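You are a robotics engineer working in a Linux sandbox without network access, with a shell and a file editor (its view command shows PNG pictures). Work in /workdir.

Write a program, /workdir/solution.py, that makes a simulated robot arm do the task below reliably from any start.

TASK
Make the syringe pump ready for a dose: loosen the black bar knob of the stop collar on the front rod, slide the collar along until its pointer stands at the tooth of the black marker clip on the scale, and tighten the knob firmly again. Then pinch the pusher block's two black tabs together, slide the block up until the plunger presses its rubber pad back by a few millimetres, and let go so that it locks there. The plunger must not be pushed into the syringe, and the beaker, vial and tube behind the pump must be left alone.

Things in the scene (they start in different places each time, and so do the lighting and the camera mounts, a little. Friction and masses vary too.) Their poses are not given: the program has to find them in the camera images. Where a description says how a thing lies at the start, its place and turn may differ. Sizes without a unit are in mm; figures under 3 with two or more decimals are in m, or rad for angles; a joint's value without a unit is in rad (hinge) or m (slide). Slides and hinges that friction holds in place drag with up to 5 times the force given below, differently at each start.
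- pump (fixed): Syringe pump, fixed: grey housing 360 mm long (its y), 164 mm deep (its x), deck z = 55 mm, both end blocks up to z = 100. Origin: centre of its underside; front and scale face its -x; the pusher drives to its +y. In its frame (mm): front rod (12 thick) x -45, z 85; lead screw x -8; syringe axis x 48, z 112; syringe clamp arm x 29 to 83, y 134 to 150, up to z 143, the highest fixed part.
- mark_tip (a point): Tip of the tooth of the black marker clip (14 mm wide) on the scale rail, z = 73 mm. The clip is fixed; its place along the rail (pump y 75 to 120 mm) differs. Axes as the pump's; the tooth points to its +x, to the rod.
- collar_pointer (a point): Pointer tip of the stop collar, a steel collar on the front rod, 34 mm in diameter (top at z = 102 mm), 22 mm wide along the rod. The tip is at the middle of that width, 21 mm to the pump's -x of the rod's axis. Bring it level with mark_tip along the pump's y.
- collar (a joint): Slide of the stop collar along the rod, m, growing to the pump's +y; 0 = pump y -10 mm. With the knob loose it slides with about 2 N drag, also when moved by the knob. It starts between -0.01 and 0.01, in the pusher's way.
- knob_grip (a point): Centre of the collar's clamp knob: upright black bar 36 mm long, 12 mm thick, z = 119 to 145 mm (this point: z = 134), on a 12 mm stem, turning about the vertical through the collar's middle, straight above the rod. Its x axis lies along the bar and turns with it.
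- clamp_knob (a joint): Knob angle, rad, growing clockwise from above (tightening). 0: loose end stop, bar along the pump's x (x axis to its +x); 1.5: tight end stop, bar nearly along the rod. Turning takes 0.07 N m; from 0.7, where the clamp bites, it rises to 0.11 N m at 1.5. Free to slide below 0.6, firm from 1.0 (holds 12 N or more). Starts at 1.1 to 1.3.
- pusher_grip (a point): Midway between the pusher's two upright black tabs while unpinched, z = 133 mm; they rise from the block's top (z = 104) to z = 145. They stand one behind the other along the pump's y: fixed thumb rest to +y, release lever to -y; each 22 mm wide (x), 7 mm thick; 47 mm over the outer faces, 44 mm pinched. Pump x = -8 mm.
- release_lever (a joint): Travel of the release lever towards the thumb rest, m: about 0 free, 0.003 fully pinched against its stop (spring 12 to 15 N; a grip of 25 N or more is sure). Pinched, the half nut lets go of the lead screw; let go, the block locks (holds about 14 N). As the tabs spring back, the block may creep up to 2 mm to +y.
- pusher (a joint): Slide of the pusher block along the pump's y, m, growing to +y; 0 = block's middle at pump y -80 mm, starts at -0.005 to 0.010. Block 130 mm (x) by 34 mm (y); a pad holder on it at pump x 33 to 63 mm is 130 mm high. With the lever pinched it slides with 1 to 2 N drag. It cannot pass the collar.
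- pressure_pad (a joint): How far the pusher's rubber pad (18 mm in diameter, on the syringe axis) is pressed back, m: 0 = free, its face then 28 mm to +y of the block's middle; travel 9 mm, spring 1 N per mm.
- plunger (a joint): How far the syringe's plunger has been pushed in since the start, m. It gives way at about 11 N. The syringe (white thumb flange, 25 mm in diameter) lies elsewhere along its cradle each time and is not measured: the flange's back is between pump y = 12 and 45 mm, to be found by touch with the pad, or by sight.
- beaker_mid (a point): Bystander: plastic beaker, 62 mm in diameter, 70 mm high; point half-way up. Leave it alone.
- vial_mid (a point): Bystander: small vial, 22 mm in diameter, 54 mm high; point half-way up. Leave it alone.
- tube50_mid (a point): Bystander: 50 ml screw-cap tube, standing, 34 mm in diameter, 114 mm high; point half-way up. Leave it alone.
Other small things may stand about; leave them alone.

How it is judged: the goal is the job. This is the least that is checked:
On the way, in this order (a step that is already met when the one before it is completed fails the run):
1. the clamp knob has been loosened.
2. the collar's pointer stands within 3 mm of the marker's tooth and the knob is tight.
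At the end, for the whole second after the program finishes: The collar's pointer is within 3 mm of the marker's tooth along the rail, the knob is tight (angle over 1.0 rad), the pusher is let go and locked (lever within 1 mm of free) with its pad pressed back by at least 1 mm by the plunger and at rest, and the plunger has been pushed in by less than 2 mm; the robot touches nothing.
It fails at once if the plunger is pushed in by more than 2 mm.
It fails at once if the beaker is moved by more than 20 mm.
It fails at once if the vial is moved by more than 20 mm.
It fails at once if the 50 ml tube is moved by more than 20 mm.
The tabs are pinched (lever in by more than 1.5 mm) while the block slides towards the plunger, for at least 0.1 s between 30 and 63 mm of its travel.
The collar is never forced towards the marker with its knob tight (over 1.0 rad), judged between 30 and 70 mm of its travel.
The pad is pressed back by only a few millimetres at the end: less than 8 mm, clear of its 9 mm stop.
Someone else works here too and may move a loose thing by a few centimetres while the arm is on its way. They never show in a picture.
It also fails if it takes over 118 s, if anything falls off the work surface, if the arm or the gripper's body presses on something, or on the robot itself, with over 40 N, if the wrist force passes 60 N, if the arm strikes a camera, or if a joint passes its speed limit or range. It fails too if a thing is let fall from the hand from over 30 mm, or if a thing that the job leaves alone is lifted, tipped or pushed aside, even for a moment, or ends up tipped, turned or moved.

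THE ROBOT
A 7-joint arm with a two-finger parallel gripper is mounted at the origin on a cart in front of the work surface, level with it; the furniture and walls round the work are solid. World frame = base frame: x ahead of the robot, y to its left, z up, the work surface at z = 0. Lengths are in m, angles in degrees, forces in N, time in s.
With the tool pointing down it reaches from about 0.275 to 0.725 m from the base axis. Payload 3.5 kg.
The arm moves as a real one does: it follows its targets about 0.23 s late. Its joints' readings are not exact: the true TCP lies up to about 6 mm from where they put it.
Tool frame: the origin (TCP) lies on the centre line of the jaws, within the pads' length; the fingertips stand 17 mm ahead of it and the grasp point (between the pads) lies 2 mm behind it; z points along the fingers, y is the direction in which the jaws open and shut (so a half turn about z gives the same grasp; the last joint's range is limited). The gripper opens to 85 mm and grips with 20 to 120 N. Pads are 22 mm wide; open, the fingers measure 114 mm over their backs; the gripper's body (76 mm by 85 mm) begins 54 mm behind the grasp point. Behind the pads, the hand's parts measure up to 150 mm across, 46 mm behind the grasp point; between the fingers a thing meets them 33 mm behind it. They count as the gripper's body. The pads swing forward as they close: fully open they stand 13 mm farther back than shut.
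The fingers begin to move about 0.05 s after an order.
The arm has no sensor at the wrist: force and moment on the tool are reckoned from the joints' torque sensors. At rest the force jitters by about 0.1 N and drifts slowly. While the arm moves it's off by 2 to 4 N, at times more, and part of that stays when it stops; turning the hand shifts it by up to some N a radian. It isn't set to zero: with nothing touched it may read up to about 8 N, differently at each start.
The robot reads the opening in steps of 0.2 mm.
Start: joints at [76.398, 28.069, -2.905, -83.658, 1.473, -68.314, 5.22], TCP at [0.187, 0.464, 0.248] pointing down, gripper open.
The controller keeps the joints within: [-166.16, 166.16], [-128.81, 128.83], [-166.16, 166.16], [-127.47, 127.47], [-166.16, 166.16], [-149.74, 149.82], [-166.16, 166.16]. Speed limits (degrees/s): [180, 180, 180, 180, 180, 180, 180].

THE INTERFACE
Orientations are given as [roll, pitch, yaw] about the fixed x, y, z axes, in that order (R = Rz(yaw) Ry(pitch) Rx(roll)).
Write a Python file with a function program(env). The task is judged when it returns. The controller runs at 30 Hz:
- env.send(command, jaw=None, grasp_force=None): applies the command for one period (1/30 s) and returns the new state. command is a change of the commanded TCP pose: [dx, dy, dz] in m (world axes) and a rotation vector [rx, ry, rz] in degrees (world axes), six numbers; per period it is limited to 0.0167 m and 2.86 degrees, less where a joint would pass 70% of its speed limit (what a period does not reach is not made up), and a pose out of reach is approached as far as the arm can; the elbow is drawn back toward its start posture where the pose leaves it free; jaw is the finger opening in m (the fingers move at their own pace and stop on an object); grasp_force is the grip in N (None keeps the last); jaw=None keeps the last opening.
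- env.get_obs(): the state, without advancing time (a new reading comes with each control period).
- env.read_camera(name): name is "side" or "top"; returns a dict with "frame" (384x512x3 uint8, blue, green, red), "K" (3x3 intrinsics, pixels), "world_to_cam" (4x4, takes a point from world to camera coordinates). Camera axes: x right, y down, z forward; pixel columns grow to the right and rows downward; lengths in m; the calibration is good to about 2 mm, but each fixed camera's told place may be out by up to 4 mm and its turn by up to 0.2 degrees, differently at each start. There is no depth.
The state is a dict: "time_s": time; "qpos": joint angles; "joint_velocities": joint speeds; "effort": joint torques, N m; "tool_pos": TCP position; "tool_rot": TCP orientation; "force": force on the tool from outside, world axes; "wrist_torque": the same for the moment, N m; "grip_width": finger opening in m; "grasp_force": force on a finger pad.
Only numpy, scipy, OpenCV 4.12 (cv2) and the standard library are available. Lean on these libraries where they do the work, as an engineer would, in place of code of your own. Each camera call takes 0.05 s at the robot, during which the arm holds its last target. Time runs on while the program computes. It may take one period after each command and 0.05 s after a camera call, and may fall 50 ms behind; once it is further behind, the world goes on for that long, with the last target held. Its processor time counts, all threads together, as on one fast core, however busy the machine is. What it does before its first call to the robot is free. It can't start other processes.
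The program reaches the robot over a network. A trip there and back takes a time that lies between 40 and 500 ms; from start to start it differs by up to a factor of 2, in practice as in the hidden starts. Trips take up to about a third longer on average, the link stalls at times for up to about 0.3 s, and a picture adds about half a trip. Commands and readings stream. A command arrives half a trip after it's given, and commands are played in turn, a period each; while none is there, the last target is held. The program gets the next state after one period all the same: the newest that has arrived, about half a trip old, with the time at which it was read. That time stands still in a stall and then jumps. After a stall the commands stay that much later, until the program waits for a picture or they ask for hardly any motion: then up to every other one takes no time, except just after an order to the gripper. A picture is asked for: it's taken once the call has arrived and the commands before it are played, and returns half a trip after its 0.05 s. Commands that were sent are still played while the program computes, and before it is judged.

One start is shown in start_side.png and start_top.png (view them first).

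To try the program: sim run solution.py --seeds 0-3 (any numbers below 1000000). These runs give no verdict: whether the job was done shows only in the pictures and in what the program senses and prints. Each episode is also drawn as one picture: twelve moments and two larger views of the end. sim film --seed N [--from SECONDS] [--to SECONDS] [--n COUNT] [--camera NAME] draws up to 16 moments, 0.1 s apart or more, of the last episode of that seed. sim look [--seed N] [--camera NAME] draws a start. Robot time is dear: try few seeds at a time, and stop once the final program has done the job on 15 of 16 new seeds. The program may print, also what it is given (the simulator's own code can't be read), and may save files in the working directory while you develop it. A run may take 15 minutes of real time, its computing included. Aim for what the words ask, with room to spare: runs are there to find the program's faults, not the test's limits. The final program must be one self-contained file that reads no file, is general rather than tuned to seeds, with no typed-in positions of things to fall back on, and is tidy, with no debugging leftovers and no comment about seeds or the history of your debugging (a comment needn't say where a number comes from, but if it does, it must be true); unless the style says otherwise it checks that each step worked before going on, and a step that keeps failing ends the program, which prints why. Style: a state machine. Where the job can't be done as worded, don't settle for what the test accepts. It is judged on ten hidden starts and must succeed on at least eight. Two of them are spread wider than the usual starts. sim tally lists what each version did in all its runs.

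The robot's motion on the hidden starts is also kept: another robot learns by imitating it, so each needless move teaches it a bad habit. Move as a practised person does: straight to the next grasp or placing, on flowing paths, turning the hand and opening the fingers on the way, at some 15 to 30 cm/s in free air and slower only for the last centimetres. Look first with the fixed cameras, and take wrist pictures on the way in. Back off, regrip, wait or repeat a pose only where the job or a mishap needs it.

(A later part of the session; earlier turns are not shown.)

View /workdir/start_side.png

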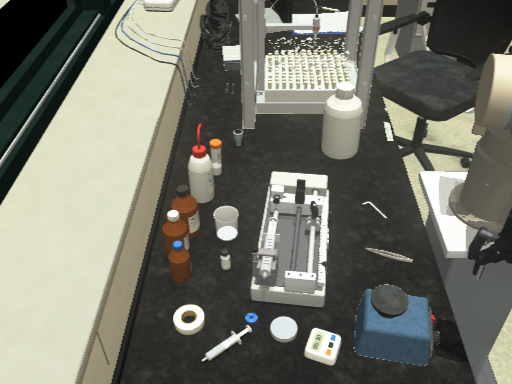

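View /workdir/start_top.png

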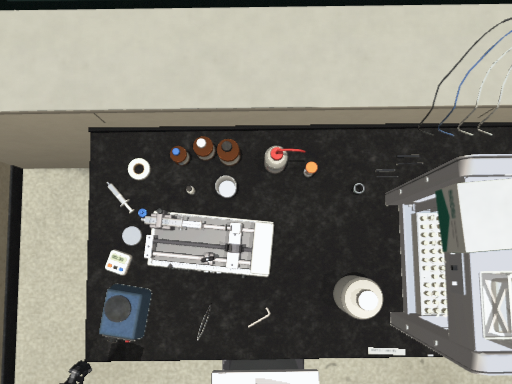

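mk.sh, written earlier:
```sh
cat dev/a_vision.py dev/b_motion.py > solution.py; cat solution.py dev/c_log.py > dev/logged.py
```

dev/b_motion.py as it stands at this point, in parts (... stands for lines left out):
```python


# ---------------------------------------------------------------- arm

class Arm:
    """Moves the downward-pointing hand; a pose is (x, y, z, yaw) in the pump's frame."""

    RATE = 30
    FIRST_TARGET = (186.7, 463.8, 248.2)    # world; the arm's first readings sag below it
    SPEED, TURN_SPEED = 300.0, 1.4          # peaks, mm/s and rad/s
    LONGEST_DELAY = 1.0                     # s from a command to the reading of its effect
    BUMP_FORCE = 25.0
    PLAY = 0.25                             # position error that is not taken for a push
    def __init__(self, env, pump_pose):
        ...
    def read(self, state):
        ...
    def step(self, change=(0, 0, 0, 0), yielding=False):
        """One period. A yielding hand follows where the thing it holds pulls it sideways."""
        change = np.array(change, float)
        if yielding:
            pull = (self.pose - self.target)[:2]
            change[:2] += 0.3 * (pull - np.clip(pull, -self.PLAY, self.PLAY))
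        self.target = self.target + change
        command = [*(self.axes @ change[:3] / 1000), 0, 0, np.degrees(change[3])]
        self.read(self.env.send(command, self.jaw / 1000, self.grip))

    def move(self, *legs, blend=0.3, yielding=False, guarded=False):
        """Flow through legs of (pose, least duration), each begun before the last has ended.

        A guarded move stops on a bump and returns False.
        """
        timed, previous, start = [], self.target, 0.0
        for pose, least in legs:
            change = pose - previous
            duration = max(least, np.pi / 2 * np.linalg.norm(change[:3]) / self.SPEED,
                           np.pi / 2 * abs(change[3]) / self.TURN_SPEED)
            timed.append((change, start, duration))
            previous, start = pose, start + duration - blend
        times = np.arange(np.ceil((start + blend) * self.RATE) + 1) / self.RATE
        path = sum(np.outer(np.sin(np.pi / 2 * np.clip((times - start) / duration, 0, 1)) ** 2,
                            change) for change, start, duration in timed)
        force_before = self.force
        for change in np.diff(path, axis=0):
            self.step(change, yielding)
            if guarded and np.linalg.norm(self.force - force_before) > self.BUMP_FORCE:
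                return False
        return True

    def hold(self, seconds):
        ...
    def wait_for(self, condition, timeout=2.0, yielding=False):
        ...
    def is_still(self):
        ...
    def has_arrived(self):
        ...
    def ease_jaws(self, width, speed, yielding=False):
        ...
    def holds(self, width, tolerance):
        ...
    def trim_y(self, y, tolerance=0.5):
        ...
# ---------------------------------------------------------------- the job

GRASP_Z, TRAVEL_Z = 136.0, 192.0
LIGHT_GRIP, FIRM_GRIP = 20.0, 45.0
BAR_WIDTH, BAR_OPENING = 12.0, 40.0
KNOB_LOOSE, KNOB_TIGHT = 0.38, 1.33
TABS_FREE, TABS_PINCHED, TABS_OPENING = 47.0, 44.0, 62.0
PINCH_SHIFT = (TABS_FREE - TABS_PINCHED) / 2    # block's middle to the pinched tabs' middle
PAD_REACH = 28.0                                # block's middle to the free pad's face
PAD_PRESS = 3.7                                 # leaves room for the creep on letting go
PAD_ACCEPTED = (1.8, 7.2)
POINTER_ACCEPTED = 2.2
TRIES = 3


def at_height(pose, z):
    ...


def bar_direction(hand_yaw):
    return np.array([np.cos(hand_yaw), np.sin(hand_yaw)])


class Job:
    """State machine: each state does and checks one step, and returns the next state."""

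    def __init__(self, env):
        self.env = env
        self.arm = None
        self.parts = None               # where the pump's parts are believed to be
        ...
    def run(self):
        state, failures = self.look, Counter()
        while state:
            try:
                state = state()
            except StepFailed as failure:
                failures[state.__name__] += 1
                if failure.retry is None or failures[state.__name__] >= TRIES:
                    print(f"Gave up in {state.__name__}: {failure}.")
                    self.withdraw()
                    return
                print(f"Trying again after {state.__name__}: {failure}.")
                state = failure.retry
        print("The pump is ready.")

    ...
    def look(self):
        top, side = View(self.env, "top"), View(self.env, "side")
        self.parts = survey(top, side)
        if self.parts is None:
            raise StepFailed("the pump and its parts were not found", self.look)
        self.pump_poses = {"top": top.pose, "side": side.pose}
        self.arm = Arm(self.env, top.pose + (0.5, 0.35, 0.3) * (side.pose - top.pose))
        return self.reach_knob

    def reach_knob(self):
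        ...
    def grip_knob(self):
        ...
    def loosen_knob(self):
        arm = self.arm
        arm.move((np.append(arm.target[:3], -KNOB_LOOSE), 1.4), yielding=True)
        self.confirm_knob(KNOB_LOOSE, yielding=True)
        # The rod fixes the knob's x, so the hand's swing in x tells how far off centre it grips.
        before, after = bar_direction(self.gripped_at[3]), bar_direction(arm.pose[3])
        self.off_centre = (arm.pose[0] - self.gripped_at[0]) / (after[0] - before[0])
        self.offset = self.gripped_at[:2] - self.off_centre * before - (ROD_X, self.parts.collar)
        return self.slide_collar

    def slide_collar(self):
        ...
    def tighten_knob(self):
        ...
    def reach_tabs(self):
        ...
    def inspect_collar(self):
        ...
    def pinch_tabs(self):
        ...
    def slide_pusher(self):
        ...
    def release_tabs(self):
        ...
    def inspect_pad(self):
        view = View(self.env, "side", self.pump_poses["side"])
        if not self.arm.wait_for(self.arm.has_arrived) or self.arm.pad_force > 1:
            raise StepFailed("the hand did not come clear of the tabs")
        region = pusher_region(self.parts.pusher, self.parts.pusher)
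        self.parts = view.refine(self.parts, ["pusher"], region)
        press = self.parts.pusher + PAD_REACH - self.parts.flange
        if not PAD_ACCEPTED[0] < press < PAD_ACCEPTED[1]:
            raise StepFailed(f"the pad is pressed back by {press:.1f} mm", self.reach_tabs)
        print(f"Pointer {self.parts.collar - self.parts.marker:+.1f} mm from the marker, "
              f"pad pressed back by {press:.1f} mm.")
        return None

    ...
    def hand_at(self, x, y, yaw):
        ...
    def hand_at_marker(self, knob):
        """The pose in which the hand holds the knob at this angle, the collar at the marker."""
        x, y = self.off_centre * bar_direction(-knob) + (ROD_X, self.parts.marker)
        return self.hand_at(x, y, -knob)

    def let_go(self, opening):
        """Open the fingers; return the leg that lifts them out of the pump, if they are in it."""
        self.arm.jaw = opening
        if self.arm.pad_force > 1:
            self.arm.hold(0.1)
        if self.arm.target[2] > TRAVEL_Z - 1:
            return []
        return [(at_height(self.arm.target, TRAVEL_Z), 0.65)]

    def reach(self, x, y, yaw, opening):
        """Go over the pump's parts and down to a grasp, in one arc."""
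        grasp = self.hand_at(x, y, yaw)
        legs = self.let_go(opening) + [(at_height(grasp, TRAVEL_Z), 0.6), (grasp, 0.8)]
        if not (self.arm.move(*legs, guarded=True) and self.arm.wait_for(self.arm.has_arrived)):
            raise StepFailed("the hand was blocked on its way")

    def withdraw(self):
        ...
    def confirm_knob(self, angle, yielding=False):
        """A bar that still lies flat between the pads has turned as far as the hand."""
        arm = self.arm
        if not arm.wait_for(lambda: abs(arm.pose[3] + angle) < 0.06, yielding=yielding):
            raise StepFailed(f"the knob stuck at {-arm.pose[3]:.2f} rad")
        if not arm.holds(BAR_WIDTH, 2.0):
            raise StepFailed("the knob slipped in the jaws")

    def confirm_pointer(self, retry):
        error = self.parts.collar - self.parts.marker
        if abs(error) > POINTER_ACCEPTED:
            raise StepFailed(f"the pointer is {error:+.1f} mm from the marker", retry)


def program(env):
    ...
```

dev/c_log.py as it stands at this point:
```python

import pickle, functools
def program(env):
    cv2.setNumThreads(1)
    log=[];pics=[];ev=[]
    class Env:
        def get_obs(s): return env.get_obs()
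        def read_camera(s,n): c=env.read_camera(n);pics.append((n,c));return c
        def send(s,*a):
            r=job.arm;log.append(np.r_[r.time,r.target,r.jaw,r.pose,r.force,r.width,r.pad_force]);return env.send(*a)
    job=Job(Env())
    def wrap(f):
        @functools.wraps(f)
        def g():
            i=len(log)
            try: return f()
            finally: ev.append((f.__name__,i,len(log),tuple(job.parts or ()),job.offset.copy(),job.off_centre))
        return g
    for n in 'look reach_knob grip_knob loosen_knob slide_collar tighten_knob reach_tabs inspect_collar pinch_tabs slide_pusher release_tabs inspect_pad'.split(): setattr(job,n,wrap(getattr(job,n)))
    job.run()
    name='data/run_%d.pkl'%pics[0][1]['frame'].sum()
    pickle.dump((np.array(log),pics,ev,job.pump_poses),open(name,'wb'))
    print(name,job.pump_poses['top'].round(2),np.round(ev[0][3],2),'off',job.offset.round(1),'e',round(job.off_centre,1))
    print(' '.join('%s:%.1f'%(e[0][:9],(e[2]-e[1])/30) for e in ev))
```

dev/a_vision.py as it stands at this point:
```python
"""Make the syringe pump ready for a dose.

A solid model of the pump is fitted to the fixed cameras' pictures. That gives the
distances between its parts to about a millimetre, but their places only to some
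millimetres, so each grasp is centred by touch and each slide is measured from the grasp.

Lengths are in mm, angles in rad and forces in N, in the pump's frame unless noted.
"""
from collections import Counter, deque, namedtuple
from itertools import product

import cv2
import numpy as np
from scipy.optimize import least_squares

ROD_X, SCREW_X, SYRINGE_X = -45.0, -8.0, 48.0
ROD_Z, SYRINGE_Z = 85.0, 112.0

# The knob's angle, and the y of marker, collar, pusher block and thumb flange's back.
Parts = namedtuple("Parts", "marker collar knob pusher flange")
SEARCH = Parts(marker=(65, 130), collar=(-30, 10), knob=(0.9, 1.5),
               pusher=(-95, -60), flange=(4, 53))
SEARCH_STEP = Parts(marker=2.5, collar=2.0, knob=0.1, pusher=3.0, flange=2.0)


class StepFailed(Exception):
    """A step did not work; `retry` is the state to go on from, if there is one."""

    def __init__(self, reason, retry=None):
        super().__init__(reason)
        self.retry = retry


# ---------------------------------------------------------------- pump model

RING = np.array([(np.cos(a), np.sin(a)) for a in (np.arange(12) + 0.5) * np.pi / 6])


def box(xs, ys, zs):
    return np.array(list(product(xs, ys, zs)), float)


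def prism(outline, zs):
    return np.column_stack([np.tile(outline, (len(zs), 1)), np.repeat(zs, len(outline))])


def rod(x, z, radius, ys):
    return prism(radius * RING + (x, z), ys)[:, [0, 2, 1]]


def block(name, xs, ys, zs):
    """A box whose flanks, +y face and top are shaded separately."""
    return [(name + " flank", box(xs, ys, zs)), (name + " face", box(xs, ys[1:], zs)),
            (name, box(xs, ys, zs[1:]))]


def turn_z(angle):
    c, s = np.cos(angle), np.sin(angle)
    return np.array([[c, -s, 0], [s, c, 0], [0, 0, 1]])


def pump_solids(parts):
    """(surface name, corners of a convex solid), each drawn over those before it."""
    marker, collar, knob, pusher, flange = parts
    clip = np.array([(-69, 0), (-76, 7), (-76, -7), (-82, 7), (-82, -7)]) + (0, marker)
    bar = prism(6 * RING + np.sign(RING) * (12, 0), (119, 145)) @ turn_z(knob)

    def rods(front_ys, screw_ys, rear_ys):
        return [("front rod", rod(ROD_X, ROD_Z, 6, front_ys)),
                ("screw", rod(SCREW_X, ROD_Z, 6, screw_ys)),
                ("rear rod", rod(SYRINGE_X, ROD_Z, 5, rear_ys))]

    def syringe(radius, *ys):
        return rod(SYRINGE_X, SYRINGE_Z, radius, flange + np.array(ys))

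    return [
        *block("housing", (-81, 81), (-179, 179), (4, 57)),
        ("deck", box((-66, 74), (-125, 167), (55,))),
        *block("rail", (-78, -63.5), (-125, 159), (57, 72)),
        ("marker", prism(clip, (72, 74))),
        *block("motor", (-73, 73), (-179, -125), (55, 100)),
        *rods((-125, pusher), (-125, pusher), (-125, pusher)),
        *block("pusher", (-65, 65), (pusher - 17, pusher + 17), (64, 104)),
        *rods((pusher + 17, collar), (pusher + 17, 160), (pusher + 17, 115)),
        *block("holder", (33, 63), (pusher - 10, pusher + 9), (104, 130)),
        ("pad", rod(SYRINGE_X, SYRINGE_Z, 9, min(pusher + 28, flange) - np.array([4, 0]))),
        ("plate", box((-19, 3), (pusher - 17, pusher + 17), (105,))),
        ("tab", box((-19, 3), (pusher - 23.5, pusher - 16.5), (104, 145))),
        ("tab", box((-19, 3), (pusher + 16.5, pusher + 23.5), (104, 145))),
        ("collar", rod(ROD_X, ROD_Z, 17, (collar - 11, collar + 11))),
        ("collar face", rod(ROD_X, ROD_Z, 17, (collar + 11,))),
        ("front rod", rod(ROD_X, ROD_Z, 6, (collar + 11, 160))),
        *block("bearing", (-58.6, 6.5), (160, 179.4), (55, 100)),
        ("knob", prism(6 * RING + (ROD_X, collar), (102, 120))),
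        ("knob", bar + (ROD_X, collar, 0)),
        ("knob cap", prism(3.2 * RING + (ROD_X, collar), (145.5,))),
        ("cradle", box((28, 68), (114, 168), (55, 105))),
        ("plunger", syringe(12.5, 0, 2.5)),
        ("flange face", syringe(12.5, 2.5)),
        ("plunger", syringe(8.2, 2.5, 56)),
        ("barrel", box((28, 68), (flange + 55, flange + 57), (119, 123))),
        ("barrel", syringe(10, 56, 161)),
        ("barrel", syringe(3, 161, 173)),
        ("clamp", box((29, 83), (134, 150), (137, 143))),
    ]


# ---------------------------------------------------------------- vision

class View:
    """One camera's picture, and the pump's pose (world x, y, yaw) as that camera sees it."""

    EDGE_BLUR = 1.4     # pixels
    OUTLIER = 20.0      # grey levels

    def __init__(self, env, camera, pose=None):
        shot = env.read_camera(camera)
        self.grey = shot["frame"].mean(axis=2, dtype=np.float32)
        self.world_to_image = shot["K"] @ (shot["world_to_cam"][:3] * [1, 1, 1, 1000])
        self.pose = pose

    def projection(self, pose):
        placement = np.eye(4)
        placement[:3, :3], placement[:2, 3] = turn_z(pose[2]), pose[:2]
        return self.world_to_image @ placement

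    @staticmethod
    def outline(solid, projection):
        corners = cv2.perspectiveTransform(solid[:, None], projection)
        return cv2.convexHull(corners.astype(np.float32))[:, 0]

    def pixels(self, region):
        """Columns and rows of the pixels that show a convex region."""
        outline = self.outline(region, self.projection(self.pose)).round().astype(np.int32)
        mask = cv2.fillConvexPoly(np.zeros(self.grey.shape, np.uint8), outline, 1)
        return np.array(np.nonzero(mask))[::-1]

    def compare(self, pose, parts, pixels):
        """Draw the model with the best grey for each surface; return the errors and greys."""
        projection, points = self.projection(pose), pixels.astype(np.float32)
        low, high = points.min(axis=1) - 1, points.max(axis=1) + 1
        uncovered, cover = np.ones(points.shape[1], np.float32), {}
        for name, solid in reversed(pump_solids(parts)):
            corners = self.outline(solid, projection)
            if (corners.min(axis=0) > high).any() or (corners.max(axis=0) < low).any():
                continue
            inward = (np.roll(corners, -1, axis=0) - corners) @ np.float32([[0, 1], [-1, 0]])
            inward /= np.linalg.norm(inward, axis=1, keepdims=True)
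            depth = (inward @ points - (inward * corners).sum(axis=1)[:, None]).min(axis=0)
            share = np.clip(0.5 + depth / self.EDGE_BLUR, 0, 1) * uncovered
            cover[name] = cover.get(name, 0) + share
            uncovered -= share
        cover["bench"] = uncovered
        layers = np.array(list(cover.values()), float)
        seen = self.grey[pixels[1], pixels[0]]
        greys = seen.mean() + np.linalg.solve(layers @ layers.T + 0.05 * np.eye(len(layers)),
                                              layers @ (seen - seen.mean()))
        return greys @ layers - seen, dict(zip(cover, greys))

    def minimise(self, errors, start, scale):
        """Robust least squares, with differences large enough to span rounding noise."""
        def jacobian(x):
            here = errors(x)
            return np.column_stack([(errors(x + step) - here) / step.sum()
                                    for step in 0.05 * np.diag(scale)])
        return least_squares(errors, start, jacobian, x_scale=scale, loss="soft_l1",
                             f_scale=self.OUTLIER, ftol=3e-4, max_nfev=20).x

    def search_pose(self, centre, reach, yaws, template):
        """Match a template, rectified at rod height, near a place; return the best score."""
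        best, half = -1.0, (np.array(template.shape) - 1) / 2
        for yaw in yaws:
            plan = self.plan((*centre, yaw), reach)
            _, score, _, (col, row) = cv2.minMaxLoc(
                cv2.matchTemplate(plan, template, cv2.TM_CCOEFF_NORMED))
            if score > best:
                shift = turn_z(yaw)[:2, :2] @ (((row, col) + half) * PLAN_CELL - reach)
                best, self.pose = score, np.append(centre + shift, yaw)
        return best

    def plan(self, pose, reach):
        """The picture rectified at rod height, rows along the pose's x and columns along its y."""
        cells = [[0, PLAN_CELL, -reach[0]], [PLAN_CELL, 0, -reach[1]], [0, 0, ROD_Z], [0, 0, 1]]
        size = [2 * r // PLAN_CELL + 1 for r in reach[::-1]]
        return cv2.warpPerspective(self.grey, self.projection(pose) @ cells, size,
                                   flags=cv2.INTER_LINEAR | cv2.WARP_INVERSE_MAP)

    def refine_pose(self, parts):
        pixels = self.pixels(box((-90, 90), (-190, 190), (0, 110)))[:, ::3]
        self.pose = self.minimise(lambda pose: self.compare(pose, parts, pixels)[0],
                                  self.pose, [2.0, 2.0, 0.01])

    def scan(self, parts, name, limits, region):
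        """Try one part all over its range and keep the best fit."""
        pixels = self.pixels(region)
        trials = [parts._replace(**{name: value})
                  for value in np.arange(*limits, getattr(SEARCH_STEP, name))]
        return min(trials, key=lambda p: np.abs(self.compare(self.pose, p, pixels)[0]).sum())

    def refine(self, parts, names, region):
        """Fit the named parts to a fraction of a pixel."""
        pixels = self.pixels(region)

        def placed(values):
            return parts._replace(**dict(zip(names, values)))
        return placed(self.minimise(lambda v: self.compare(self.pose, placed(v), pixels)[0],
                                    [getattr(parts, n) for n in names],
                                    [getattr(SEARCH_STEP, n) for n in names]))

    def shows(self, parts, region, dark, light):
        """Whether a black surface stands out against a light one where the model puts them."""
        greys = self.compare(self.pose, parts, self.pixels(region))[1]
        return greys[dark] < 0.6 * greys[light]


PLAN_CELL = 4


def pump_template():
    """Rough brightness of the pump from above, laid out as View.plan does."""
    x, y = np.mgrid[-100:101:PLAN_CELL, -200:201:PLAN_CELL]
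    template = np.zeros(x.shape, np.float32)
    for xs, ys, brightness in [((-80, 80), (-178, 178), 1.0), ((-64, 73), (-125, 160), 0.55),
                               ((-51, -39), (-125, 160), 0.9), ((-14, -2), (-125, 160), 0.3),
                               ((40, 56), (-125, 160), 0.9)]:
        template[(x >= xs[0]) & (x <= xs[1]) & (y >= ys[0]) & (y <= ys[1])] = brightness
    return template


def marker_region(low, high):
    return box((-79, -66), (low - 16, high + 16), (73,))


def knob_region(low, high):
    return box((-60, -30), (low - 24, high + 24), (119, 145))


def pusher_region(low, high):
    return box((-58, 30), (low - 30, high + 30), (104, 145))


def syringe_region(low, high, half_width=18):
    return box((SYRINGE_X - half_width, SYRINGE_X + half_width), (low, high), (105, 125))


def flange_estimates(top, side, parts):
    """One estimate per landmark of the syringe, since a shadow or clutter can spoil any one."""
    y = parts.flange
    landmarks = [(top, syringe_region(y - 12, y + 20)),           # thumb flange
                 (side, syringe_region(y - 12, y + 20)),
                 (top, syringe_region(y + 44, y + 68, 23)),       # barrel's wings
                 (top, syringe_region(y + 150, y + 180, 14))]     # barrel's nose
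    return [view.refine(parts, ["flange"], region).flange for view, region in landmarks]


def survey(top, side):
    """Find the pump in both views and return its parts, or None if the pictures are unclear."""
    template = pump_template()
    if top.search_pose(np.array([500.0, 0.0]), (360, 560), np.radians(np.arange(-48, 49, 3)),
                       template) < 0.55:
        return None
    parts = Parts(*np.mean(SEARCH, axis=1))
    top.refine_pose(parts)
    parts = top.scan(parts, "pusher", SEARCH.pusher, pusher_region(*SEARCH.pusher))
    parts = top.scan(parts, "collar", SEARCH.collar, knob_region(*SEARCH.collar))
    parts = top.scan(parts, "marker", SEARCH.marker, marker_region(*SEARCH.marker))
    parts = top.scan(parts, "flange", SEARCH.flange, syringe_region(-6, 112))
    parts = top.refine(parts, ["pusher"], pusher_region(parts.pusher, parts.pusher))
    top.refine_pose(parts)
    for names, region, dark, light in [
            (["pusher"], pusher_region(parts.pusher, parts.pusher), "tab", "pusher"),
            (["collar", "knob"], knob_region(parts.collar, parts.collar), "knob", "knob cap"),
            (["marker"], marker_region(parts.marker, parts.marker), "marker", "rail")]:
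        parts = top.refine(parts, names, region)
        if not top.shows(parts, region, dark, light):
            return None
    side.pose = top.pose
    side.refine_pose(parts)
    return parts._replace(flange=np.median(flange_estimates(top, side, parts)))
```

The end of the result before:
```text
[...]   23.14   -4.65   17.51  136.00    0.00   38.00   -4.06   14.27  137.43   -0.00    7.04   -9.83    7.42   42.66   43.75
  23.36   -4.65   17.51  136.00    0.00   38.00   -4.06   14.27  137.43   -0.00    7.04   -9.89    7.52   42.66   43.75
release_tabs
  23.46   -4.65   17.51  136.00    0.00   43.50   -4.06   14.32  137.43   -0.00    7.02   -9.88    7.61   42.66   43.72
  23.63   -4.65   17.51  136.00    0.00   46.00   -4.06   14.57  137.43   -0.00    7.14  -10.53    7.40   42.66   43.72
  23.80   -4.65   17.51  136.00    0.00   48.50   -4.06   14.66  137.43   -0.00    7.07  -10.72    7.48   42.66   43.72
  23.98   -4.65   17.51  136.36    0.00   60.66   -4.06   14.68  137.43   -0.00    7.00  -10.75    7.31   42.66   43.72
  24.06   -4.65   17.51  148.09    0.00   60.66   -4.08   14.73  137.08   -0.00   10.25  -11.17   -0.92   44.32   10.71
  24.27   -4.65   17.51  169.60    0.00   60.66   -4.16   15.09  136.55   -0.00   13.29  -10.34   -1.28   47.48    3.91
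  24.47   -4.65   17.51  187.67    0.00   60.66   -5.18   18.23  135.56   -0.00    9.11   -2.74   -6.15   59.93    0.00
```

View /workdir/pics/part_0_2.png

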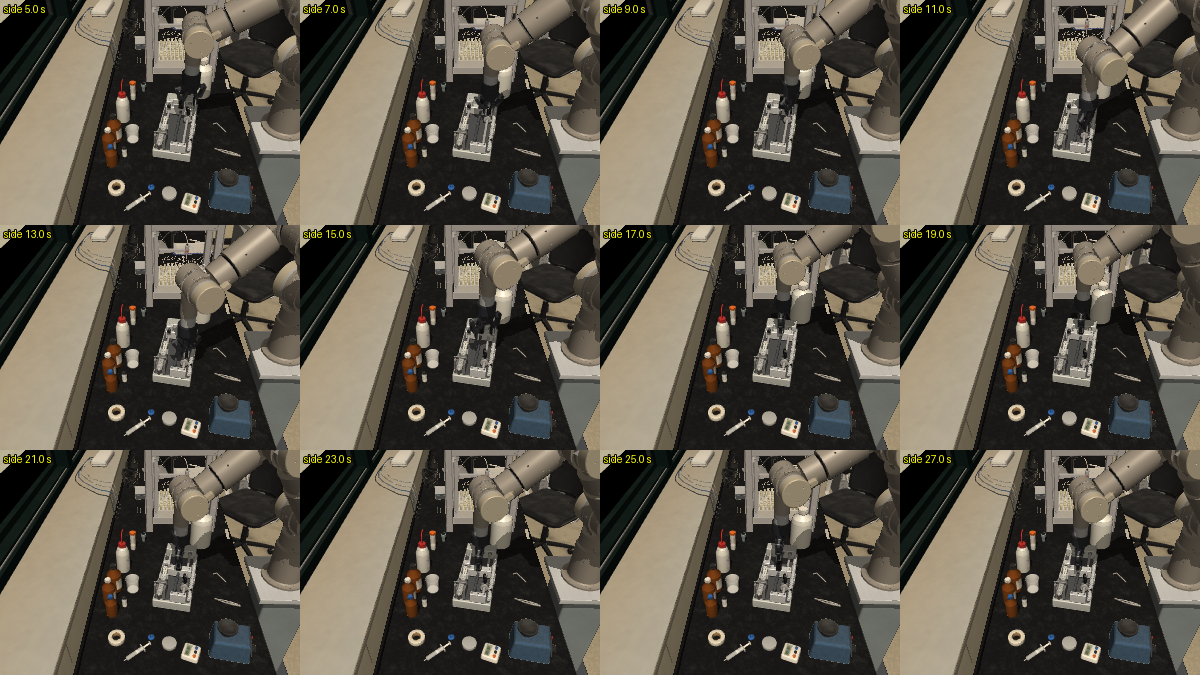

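```bash
cd /workdir; sed -i 's/Counter, deque, namedtuple/Counter, namedtuple/' dev/a_vision.py
cat > dev/b_motion.py <<'E'


# ---------------------------------------------------------------- arm

Reading = namedtuple("Reading", "time pose force width pad_force")
LIGHT_GRIP, FIRM_GRIP = 20.0, 45.0


class Arm:
    """Moves the downward-pointing hand; a pose is (x, y, z, yaw) in the pump's frame."""

    RATE = 30
    FIRST_TARGET = (186.7, 463.8, 248.3)    # world; the arm's first readings sag below it
    SPEED, TURN_SPEED = 300.0, 1.4          # peaks, mm/s and rad/s
    LONGEST_DELAY = 1.0                     # s from a command to the reading of its effect
    BUMP_FORCE = 32.0
    PLAY = 0.2                              # position error that is not taken for a pull

    def __init__(self, env, pump_pose):
        self.env = env
        self.origin, self.heading = np.append(pump_pose[:2], 0), pump_pose[2]
        self.axes = turn_z(self.heading)
        self.history = []
        self.record(env.get_obs())
        self.target = np.append((self.FIRST_TARGET - self.origin) @ self.axes, self.now.pose[3])
        self.jaw, self.grip = self.now.width, LIGHT_GRIP

    @property
    def now(self):
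        return self.history[-1]

    def since(self, time):
        return [reading for reading in self.history if reading.time >= time]

    def record(self, state):
        if self.history and state["time_s"] == self.now.time:
            return
        pose = np.append((1000 * state["tool_pos"] - self.origin) @ self.axes,
                         np.radians(state["tool_rot"][2]) - self.heading)
        self.history.append(Reading(state["time_s"], pose, state["force"] @ self.axes,
                                    1000 * state["grip_width"], state["grasp_force"]))

    def step(self, change=(0, 0, 0, 0), yielding=False):
        """One period. A yielding hand follows where the thing it holds pulls it sideways."""
        change = np.array(change, float)
        if yielding and self.now.pad_force > 0:
            pull = (self.now.pose - self.target)[:2]
            change[:2] += 0.3 * (pull - np.clip(pull, -self.PLAY, self.PLAY))
        self.target = self.target + change
        command = [*(self.axes @ change[:3] / 1000), 0, 0, np.degrees(change[3])]
        self.record(self.env.send(command, self.jaw / 1000, self.grip))

    def move(self, *legs, blend=0.3, yielding=False, guarded=False):
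        """Flow through legs of (pose, least duration), each begun before the last has ended."""
        timed, previous, start = [], self.target, 0.0
        for pose, least in legs:
            change = pose - previous
            duration = max(least, np.pi / 2 * np.linalg.norm(change[:3]) / self.SPEED,
                           np.pi / 2 * abs(change[3]) / self.TURN_SPEED)
            timed.append((change, start, duration))
            previous, start = pose, start + duration - blend
        times = np.arange(np.ceil((start + blend) * self.RATE) + 1) / self.RATE
        path = sum(np.outer(np.sin(np.pi / 2 * np.clip((times - start) / duration, 0, 1)) ** 2,
                            change) for change, start, duration in timed)
        force_before = self.now.force
        for change in np.diff(path, axis=0):
            self.step(change, yielding)
            if guarded and np.linalg.norm(self.now.force - force_before) > self.BUMP_FORCE:
                raise StepFailed("the hand met a hard stop")

    def hold(self, seconds):
        for _ in range(round(seconds * self.RATE)):
            self.step()

    def wait_for(self, condition, timeout=2.5, yielding=False):
        for _ in range(round(timeout * self.RATE)):
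            if condition():
                return True
            self.step(yielding=yielding)
        return condition()

    def is_still(self):
        return np.ptp([reading.pose[:3] for reading in self.history[-5:]], axis=0).max() < 0.2

    def is_within(self, sideways, vertically):
        return (abs(self.now.pose - self.target) < (sideways, sideways, vertically, 0.03)).all()

    def holds(self, width, tolerance=2.0):
        return self.now.pad_force > 0.7 * self.grip and abs(self.now.width - width) < tolerance

    def ease_jaws(self, width, speed, yielding=False):
        while self.jaw != width:
            self.jaw = np.clip(width, self.jaw - speed / self.RATE, self.jaw + speed / self.RATE)
            self.step(yielding=yielding)

    def finish_slide(self, y, tolerance):
        """Make up what drag still holds the compliant arm back by; return what is left."""
        def shortfall():
            return y - self.now.pose[1]

        for _ in range(3):
            self.wait_for(lambda: self.is_still() or abs(shortfall()) < 0.3)
            if not tolerance < abs(shortfall()) < 7:
                break
            self.move((self.target + (0, 1.2 * shortfall(), 0, 0), 0.3))
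            self.wait_for(lambda: abs(shortfall()) < tolerance, self.LONGEST_DELAY)
        return shortfall()


# ---------------------------------------------------------------- touch

def along_pads(hand_yaw):
    return np.array([np.cos(hand_yaw), np.sin(hand_yaw)])


def touched_middle(readings, thickness):
    """Where a thing's middle lay between closing jaws, from where the first finger met it.

    The hand's place once it grips is no guide, since both fingers and thing give way.
    """
    first = next(i for i, reading in enumerate(readings) if reading.pad_force > 0.3)
    free, touch = readings[max(first - 2, 0)], readings[first]
    across = along_pads(touch.pose[3] + np.pi / 2)
    push = sum((reading.force - free.force)[:2] @ across for reading in readings[first:first + 3])
    finger_give = 0.25 * min(touch.pad_force, 4.0)
    gap = max(touch.width - thickness, 0) / 2 + finger_give
    return touch.pose[:2] + np.sign(push) * gap * across


def felt_contact(readings):
    """The hand's y at which the pad's spring began to push back, over a slide's last stretch."""
    ys = np.maximum.accumulate([reading.pose[1] for reading in readings])
    places = ys[-1] - np.arange(0, 16, 0.2)
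    resistance = np.interp(places, ys, [-reading.force[1] for reading in readings])
    return min(places[:55],
               key=lambda y: np.var(resistance - PAD_SPRING * np.maximum(places - y, 0)))


# ---------------------------------------------------------------- the job

GRASP_Z, TRAVEL_Z = 136.0, 192.0
BAR_WIDTH, BAR_OPENING = 12.0, 40.0
KNOB_LOOSE, KNOB_TIGHT = 0.38, 1.33
TABS_FREE, TABS_PINCHED, TABS_OPENING = 47.0, 44.0, 66.0
PINCH_SHIFT = (TABS_FREE - TABS_PINCHED) / 2    # block's middle to the pinched tabs' middle
PAD_REACH = 28.0                                # block's middle to the free pad's face
PAD_SPRING = 1.0                                # N/mm
PAD_PRESS = 4.0                                 # leaves room for the creep on letting go
COLLAR_LEAD, PUSHER_LEAD = 0.5, 2.4             # by which the arm usually gives under the load
PAD_ACCEPTED = (2.0, 7.0)
POINTER_ACCEPTED = 1.8
TRIES = 3


def at_height(pose, z):
    return np.array([pose[0], pose[1], z, pose[3]])


class Job:
    """State machine: each state does and checks one step, and returns the next state."""

    def __init__(self, env):
        self.env = env
        self.arm = None
        self.parts = None               # where the pump's parts are believed to be
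        self.side_pose = None           # the pump's pose as the side camera sees it
        self.offset = np.zeros(2)       # place by the arm's readings minus place by sight
        self.knob_grasp = None          # (place, direction) of the bar where the jaws took it
        self.off_centre = 0.0           # from the knob's axis to that place, along the bar
        self.collar_trim = 0.0          # makes up for a shift of the collar on tightening
        self.press_estimates = []

    def run(self):
        state, failures = self.look, Counter()
        while state:
            try:
                state = state()
            except StepFailed as failure:
                failures[state.__name__] += 1
                if failure.retry is None or failures[state.__name__] >= TRIES:
                    print(f"Gave up in {state.__name__}: {failure}.")
                    if self.arm:
                        self.withdraw()
                    return
                print(f"Trying again after {state.__name__}: {failure}.")
                state = failure.retry

    # States

    def look(self):
        top, side = View(self.env, "top"), View(self.env, "side")
        self.parts = survey(top, side)
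        if self.parts is None:
            raise StepFailed("the pump and its parts were not found", self.look)
        self.side_pose = side.pose
        side_weight = (0.5, 0.25, 0.3)
        self.arm = Arm(self.env, top.pose + side_weight * (side.pose - top.pose))
        return self.reach_knob

    def reach_knob(self):
        self.reach(ROD_X, self.parts.collar, -self.parts.knob, BAR_OPENING)
        return self.grip_knob

    def grip_knob(self):
        middle = self.close_on(BAR_WIDTH, BAR_WIDTH, LIGHT_GRIP, retry=self.reach_knob)
        self.knob_grasp = middle, along_pads(self.arm.now.pose[3])
        self.arm.jaw, self.arm.grip = 0.0, FIRM_GRIP
        return self.loosen_knob

    def loosen_knob(self):
        arm = self.arm
        arm.move((np.append(arm.target[:3], -KNOB_LOOSE), 1.4), yielding=True)
        self.confirm_knob(KNOB_LOOSE, yielding=True)
        # The rod fixes the knob's x, so the hand's swing in x tells how far off centre it grips.
        (place, direction), pose = self.knob_grasp, arm.now.pose
        self.off_centre = (pose[0] - place[0]) / (np.cos(pose[3]) - direction[0])
        self.offset = place - self.off_centre * direction - (ROD_X, self.parts.collar)
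        return self.slide_collar

    def slide_collar(self):
        goal = self.hand_at_marker(KNOB_LOOSE)
        self.arm.move((goal + (0, COLLAR_LEAD, 0, 0), 1.2), guarded=True)
        shortfall = self.arm.finish_slide(goal[1], tolerance=0.8)
        if abs(shortfall) > POINTER_ACCEPTED:
            raise StepFailed(f"the collar stuck {shortfall:.1f} mm short of the marker")
        return self.tighten_knob

    def tighten_knob(self):
        self.arm.move((self.hand_at_marker(KNOB_TIGHT), 1.2))
        self.confirm_knob(KNOB_TIGHT)
        # The fingers give across the bar, so only the hand's place along it is trusted.
        pose = self.arm.now.pose
        direction = along_pads(pose[3])
        from_marker = pose[:2] - self.offset - (ROD_X, self.parts.marker)
        error = (from_marker @ direction - self.off_centre) / direction[1]
        if abs(error) > POINTER_ACCEPTED:
            self.collar_trim -= error / 2
            raise StepFailed(f"the pointer is {error:+.1f} mm from the marker", self.loosen_knob)
        self.parts = self.parts._replace(collar=self.parts.marker + error, knob=KNOB_TIGHT)
        return self.reach_tabs

    def reach_tabs(self):
        self.reach(SCREW_X, self.parts.pusher, 0.0, TABS_OPENING)
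        return self.pinch_tabs

    def pinch_tabs(self):
        middle = self.close_on(TABS_FREE, TABS_PINCHED, FIRM_GRIP, retry=self.reach_tabs)
        self.offset = np.array([self.arm.now.pose[0] - SCREW_X, middle[1] - self.parts.pusher])
        return self.slide_pusher

    def slide_pusher(self):
        arm, start = self.arm, self.arm.now
        contact = at_height(self.hand_at(SCREW_X, self.parts.flange - PAD_REACH + PINCH_SHIFT, 0),
                            start.pose[2])
        run_up = np.clip(contact[1] - start.pose[1], 0, 8)
        arm.move((contact - (0, run_up, 0, 0), 0.9),
                 (contact + (0, PAD_PRESS + PUSHER_LEAD, 0, 0), 1.1), blend=0.5, guarded=True)
        arm.wait_for(arm.is_still)
        contacts = [contact[1]]
        if run_up == 8:                 # a shorter slide shows no level force to compare with
            contacts.append(felt_contact(arm.since(start.time)))
        shortfall = arm.finish_slide(np.mean(contacts) + PAD_PRESS, tolerance=1.1)
        self.press_estimates = [arm.now.pose[1] - y for y in contacts]
        self.parts = self.parts._replace(pusher=arm.now.pose[1] - self.offset[1] - PINCH_SHIFT)
        if abs(shortfall) > 2 or not arm.holds(TABS_PINCHED):
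            raise StepFailed(f"the pusher slipped or stuck, {shortfall:.1f} mm short",
                             self.reach_tabs)
        return self.release_tabs

    def release_tabs(self):
        """Open gently, so that the block locks before the fingers leave it."""
        self.arm.jaw = TABS_PINCHED - 1
        self.arm.ease_jaws(TABS_FREE + 2, speed=15)
        self.withdraw()
        return self.inspect_pad

    def inspect_pad(self):
        arm, view = self.arm, View(self.env, "side", self.side_pose)
        if not arm.wait_for(lambda: arm.is_within(5, 15) and arm.now.pad_force < 0.3):
            raise StepFailed("the hand did not come clear of the tabs")
        region = pusher_region(self.parts.pusher, self.parts.pusher)
        seen = view.refine(self.parts, ["pusher"], region).pusher + PAD_REACH - self.parts.flange
        self.press_estimates.append(seen)
        press = np.median(self.press_estimates)
        self.parts = self.parts._replace(pusher=self.parts.flange - PAD_REACH + press)
        if not PAD_ACCEPTED[0] < press < PAD_ACCEPTED[1]:
            raise StepFailed(f"the pad is pressed back by {press:.1f} mm", self.reach_tabs)
        print(f"The pump is ready: pointer {self.parts.collar - self.parts.marker:+.1f} mm from "
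              f"the marker, pad pressed back by {press:.1f} mm.")
        return None

    # Moves and checks that the states share

    def hand_at(self, x, y, yaw):
        return np.array([*(self.offset + (x, y)), GRASP_Z, yaw])

    def hand_at_marker(self, knob):
        """The pose in which the hand holds the knob at this angle, the collar at the marker."""
        x, y = self.off_centre * along_pads(-knob) + (ROD_X, self.parts.marker + self.collar_trim)
        return self.hand_at(x, y, -knob)

    def let_go(self, opening):
        """Open the fingers; return the leg that lifts them out of the pump, if they are in it."""
        self.arm.jaw = opening
        if self.arm.now.pad_force > 1:
            self.arm.hold(0.1)
        if self.arm.target[2] > TRAVEL_Z - 1:
            return []
        return [(at_height(self.arm.target, TRAVEL_Z), 0.65)]

    def reach(self, x, y, yaw, opening):
        """Go over the pump's parts and down to a grasp, in one arc."""
        grasp = self.hand_at(x, y, yaw)
        self.arm.move(*self.let_go(opening), (at_height(grasp, TRAVEL_Z), 0.6), (grasp, 0.8),
                      guarded=True)
        if not self.arm.wait_for(lambda: self.arm.is_within(2, 20)):
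            raise StepFailed("the hand was blocked on its way down")

    def close_on(self, free_width, held_width, grip, retry):
        """Close the jaws gently and return where the thing's middle was."""
        arm, start = self.arm, self.arm.now.time
        arm.grip = grip
        arm.ease_jaws(held_width - 5, speed=24, yielding=True)
        if not arm.wait_for(lambda: arm.holds(held_width), yielding=True):
            raise StepFailed(f"the jaws closed to {arm.now.width:.1f} mm", retry)
        return touched_middle(arm.since(start), free_width)

    def withdraw(self):
        for leg in self.let_go(np.clip(self.arm.now.width + 22, BAR_OPENING, TABS_OPENING)):
            self.arm.move(leg)

    def confirm_knob(self, angle, yielding=False):
        """A bar that still lies flat between the pads has turned as far as the hand."""
        arm = self.arm
        if not arm.wait_for(lambda: abs(arm.now.pose[3] + angle) < 0.1, yielding=yielding):
            raise StepFailed(f"the knob stuck at {-arm.now.pose[3]:.2f} rad")
        if not arm.holds(BAR_WIDTH):
            raise StepFailed("the knob slipped in the jaws")


def program(env):
    cv2.setNumThreads(1)
    Job(env).run()
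E
cat > dev/c_log.py <<'E'

import pickle, functools
def program(env):
    cv2.setNumThreads(1)
    np.set_printoptions(precision=2,suppress=True,linewidth=170)
    log=[];pics=[];ev=[]
    class Env:
        def get_obs(s): return env.get_obs()
        def read_camera(s,n): c=env.read_camera(n);pics.append((n,c));return c
        def send(s,*a):
            r=job.arm;n=r.now;log.append(np.r_[n.time,r.target,r.jaw,n.pose,n.force,n.width,n.pad_force]);return env.send(*a)
    job=Job(Env())
    def wrap(f):
        @functools.wraps(f)
        def g():
            i=len(log)
            try: return f()
            finally: ev.append((f.__name__,i,len(log),tuple(job.parts or ()),job.offset.copy(),job.off_centre))
        return g
    for n in 'look reach_knob grip_knob loosen_knob slide_collar tighten_knob reach_tabs pinch_tabs slide_pusher release_tabs inspect_pad'.split(): setattr(job,n,wrap(getattr(job,n)))
    poses={};sv=survey
    def sv2(t,s): r=sv(t,s);poses.update(top=t.pose,side=s.pose);return r
    globals()['survey']=sv2
    try:
        job.run()
        print(poses['top'],np.array(ev[0][3]),'off',[e[4] for e in ev if e[0] in('loosen_knob','pinch_tabs')],'e',round(job.off_centre,1),'press',np.array(job.press_estimates))
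        print(' '.join('%s:%.1f'%(e[0][:9],(e[2]-e[1])/30) for e in ev))
        job.arm.move((np.array([-150,330,260,0.]),1));job.arm.hold(.3)
        v=View(job.env,'top',poses['top']);p=job.parts
        p=v.refine(p,['collar','knob'],knob_region(p.collar,p.collar));p=v.refine(p,['pusher'],pusher_region(p.pusher,p.pusher))
        print('AFTER pointer %.1f knob %.2f pad %.1f'%(p.collar-p.marker,p.knob,p.pusher+28-p.flange))
    finally:
        pickle.dump((np.array(log),pics,ev,poses),open('data/run_%d.pkl'%pics[0][1]['frame'].sum(),'wb'))
E
sed -i '/expected centre/d' dev/an.py
sh dev/mk.sh; sim run dev/logged.py --seeds 2-5; python3 dev/an.py 4
```

View /tmp/a.png

```text
seed 2: ran (32.28 s, 0.56 s of it while the program computed)
  peaks (forces smoothed over 0.04 s; joint_speed as a share of its limit): {'wrist_N': 22.53, 'joint_speed': 0.51}
  printed:
    Trying again after tighten_knob: the pointer is +1.9 mm from the marker.
    The pump is ready: pointer +0.0 mm from the marker, pad pressed back by 4.6 mm.
    [520.83  54.45  -0.18] [106.98 -11.98   1.19 -74.47  33.68] off [array([-0.37, -3.86]), array([-0.64, -3.18]), array([-0.1, -8. ])] e -2.7 press [4.62 4.6  7.82]
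    look:0.0 reach_kno:3.7 grip_knob:1.7 loosen_kn:1.8 slide_col:2.0 tighten_k:1.8 loosen_kn:1.8 slide_col:3.0 tighten_k:1.8 reach_tab:2.9 pinch_tab:1.6 slide_pus:2.4 release_t:1.2 inspect_p:0.0
    AFTER pointer -0.8 knob 1.31 pad 5.4
seed 3: ran (26.03 s, 0.47 s of it while the program computed)
  peaks (forces smoothed over 0.04 s; joint_speed as a share of its limit): {'wrist_N': 17.39, 'joint_speed': 0.5}
  printed:
    The pump is ready: pointer -0.0 mm from the marker, pad pressed back by 4.0 mm.
    [501.14  88.42   0.04] [ 94.22 -11.01   1.24 -75.95  15.4 ] off [array([4.59, 0.55]), array([ 5.04, -0.5 ])] e -0.9 press [4.05 1.82 3.99]
    look:0.0 reach_kno:3.5 grip_knob:1.6 loosen_kn:1.7 slide_col:2.9 tighten_k:1.6 reach_tab:2.7 pinch_tab:1.5 slide_pus:3.1 release_t:1.2 inspect_p:0.0
    AFTER pointer -0.6 knob 1.27 pad 5.7
seed 4: ran (27.03 s, 0.51 s of it while the program computed)
  peaks (forces smoothed over 0.04 s; joint_speed as a share of its limit): {'wrist_N': 25.41, 'joint_speed': 0.51}
  printed:
    The pump is ready: pointer +0.8 mm from the marker, pad pressed back by 5.0 mm.
    [483.29  24.42  -0.19] [ 91.47 -11.37   1.27 -72.98  29.51] off [array([ 6.17, -3.91]), array([ 6.45, -5.63])] e -5.6 press [5.02 4.   5.11]
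    look:0.0 reach_kno:4.0 grip_knob:1.8 loosen_kn:2.0 slide_col:2.1 tighten_k:1.8 reach_tab:3.0 pinch_tab:1.6 slide_pus:2.4 release_t:1.2 inspect_p:0.0
    AFTER pointer -1.1 knob 1.31 pad 5.6
seed 5: ran (24.09 s, 0.43 s of it while the program computed)
  peaks (forces smoothed over 0.04 s; joint_speed as a share of its limit): {'wrist_N': 21.34, 'joint_speed': 0.49}
  printed:
    The pump is ready: pointer +0.6 mm from the marker, pad pressed back by 4.0 mm.
    [507.1  152.44  -0.1 ] [ 91.23 -10.09   1.29 -69.49  44.81] off [array([ 4.87, -0.01]), array([ 5.38, -3.95])] e -1.3 press [5.   4.   3.99]
    look:0.0 reach_kno:3.6 grip_knob:1.6 loosen_kn:1.7 slide_col:1.9 tighten_k:1.6 reach_tab:2.8 pinch_tab:1.4 slide_pus:2.2 release_t:1.2 inspect_p:0.0
    AFTER pointer 1.7 knob 1.27 pad 4.9
seed 2 drawn, picture: /workdir/pics/film_16_2.png
seed 3 drawn, picture: /workdir/pics/film_16_3.png
seed 4 drawn, picture: /workdir/pics/film_16_4.png
seed 5 drawn, picture: /workdir/pics/film_16_5.png
4 run
data/run_75136381.pkl [ 91.23 -10.09   1.29 -69.49  44.81]
data/run_74713676.pkl [ 91.47 -11.37   1.27 -72.98  29.51]
data/run_72838260.pkl [ 94.22 -11.01   1.24 -75.95  15.4 ]
data/run_75618889.pkl [106.98 -11.98   1.19 -74.47  33.68]
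```

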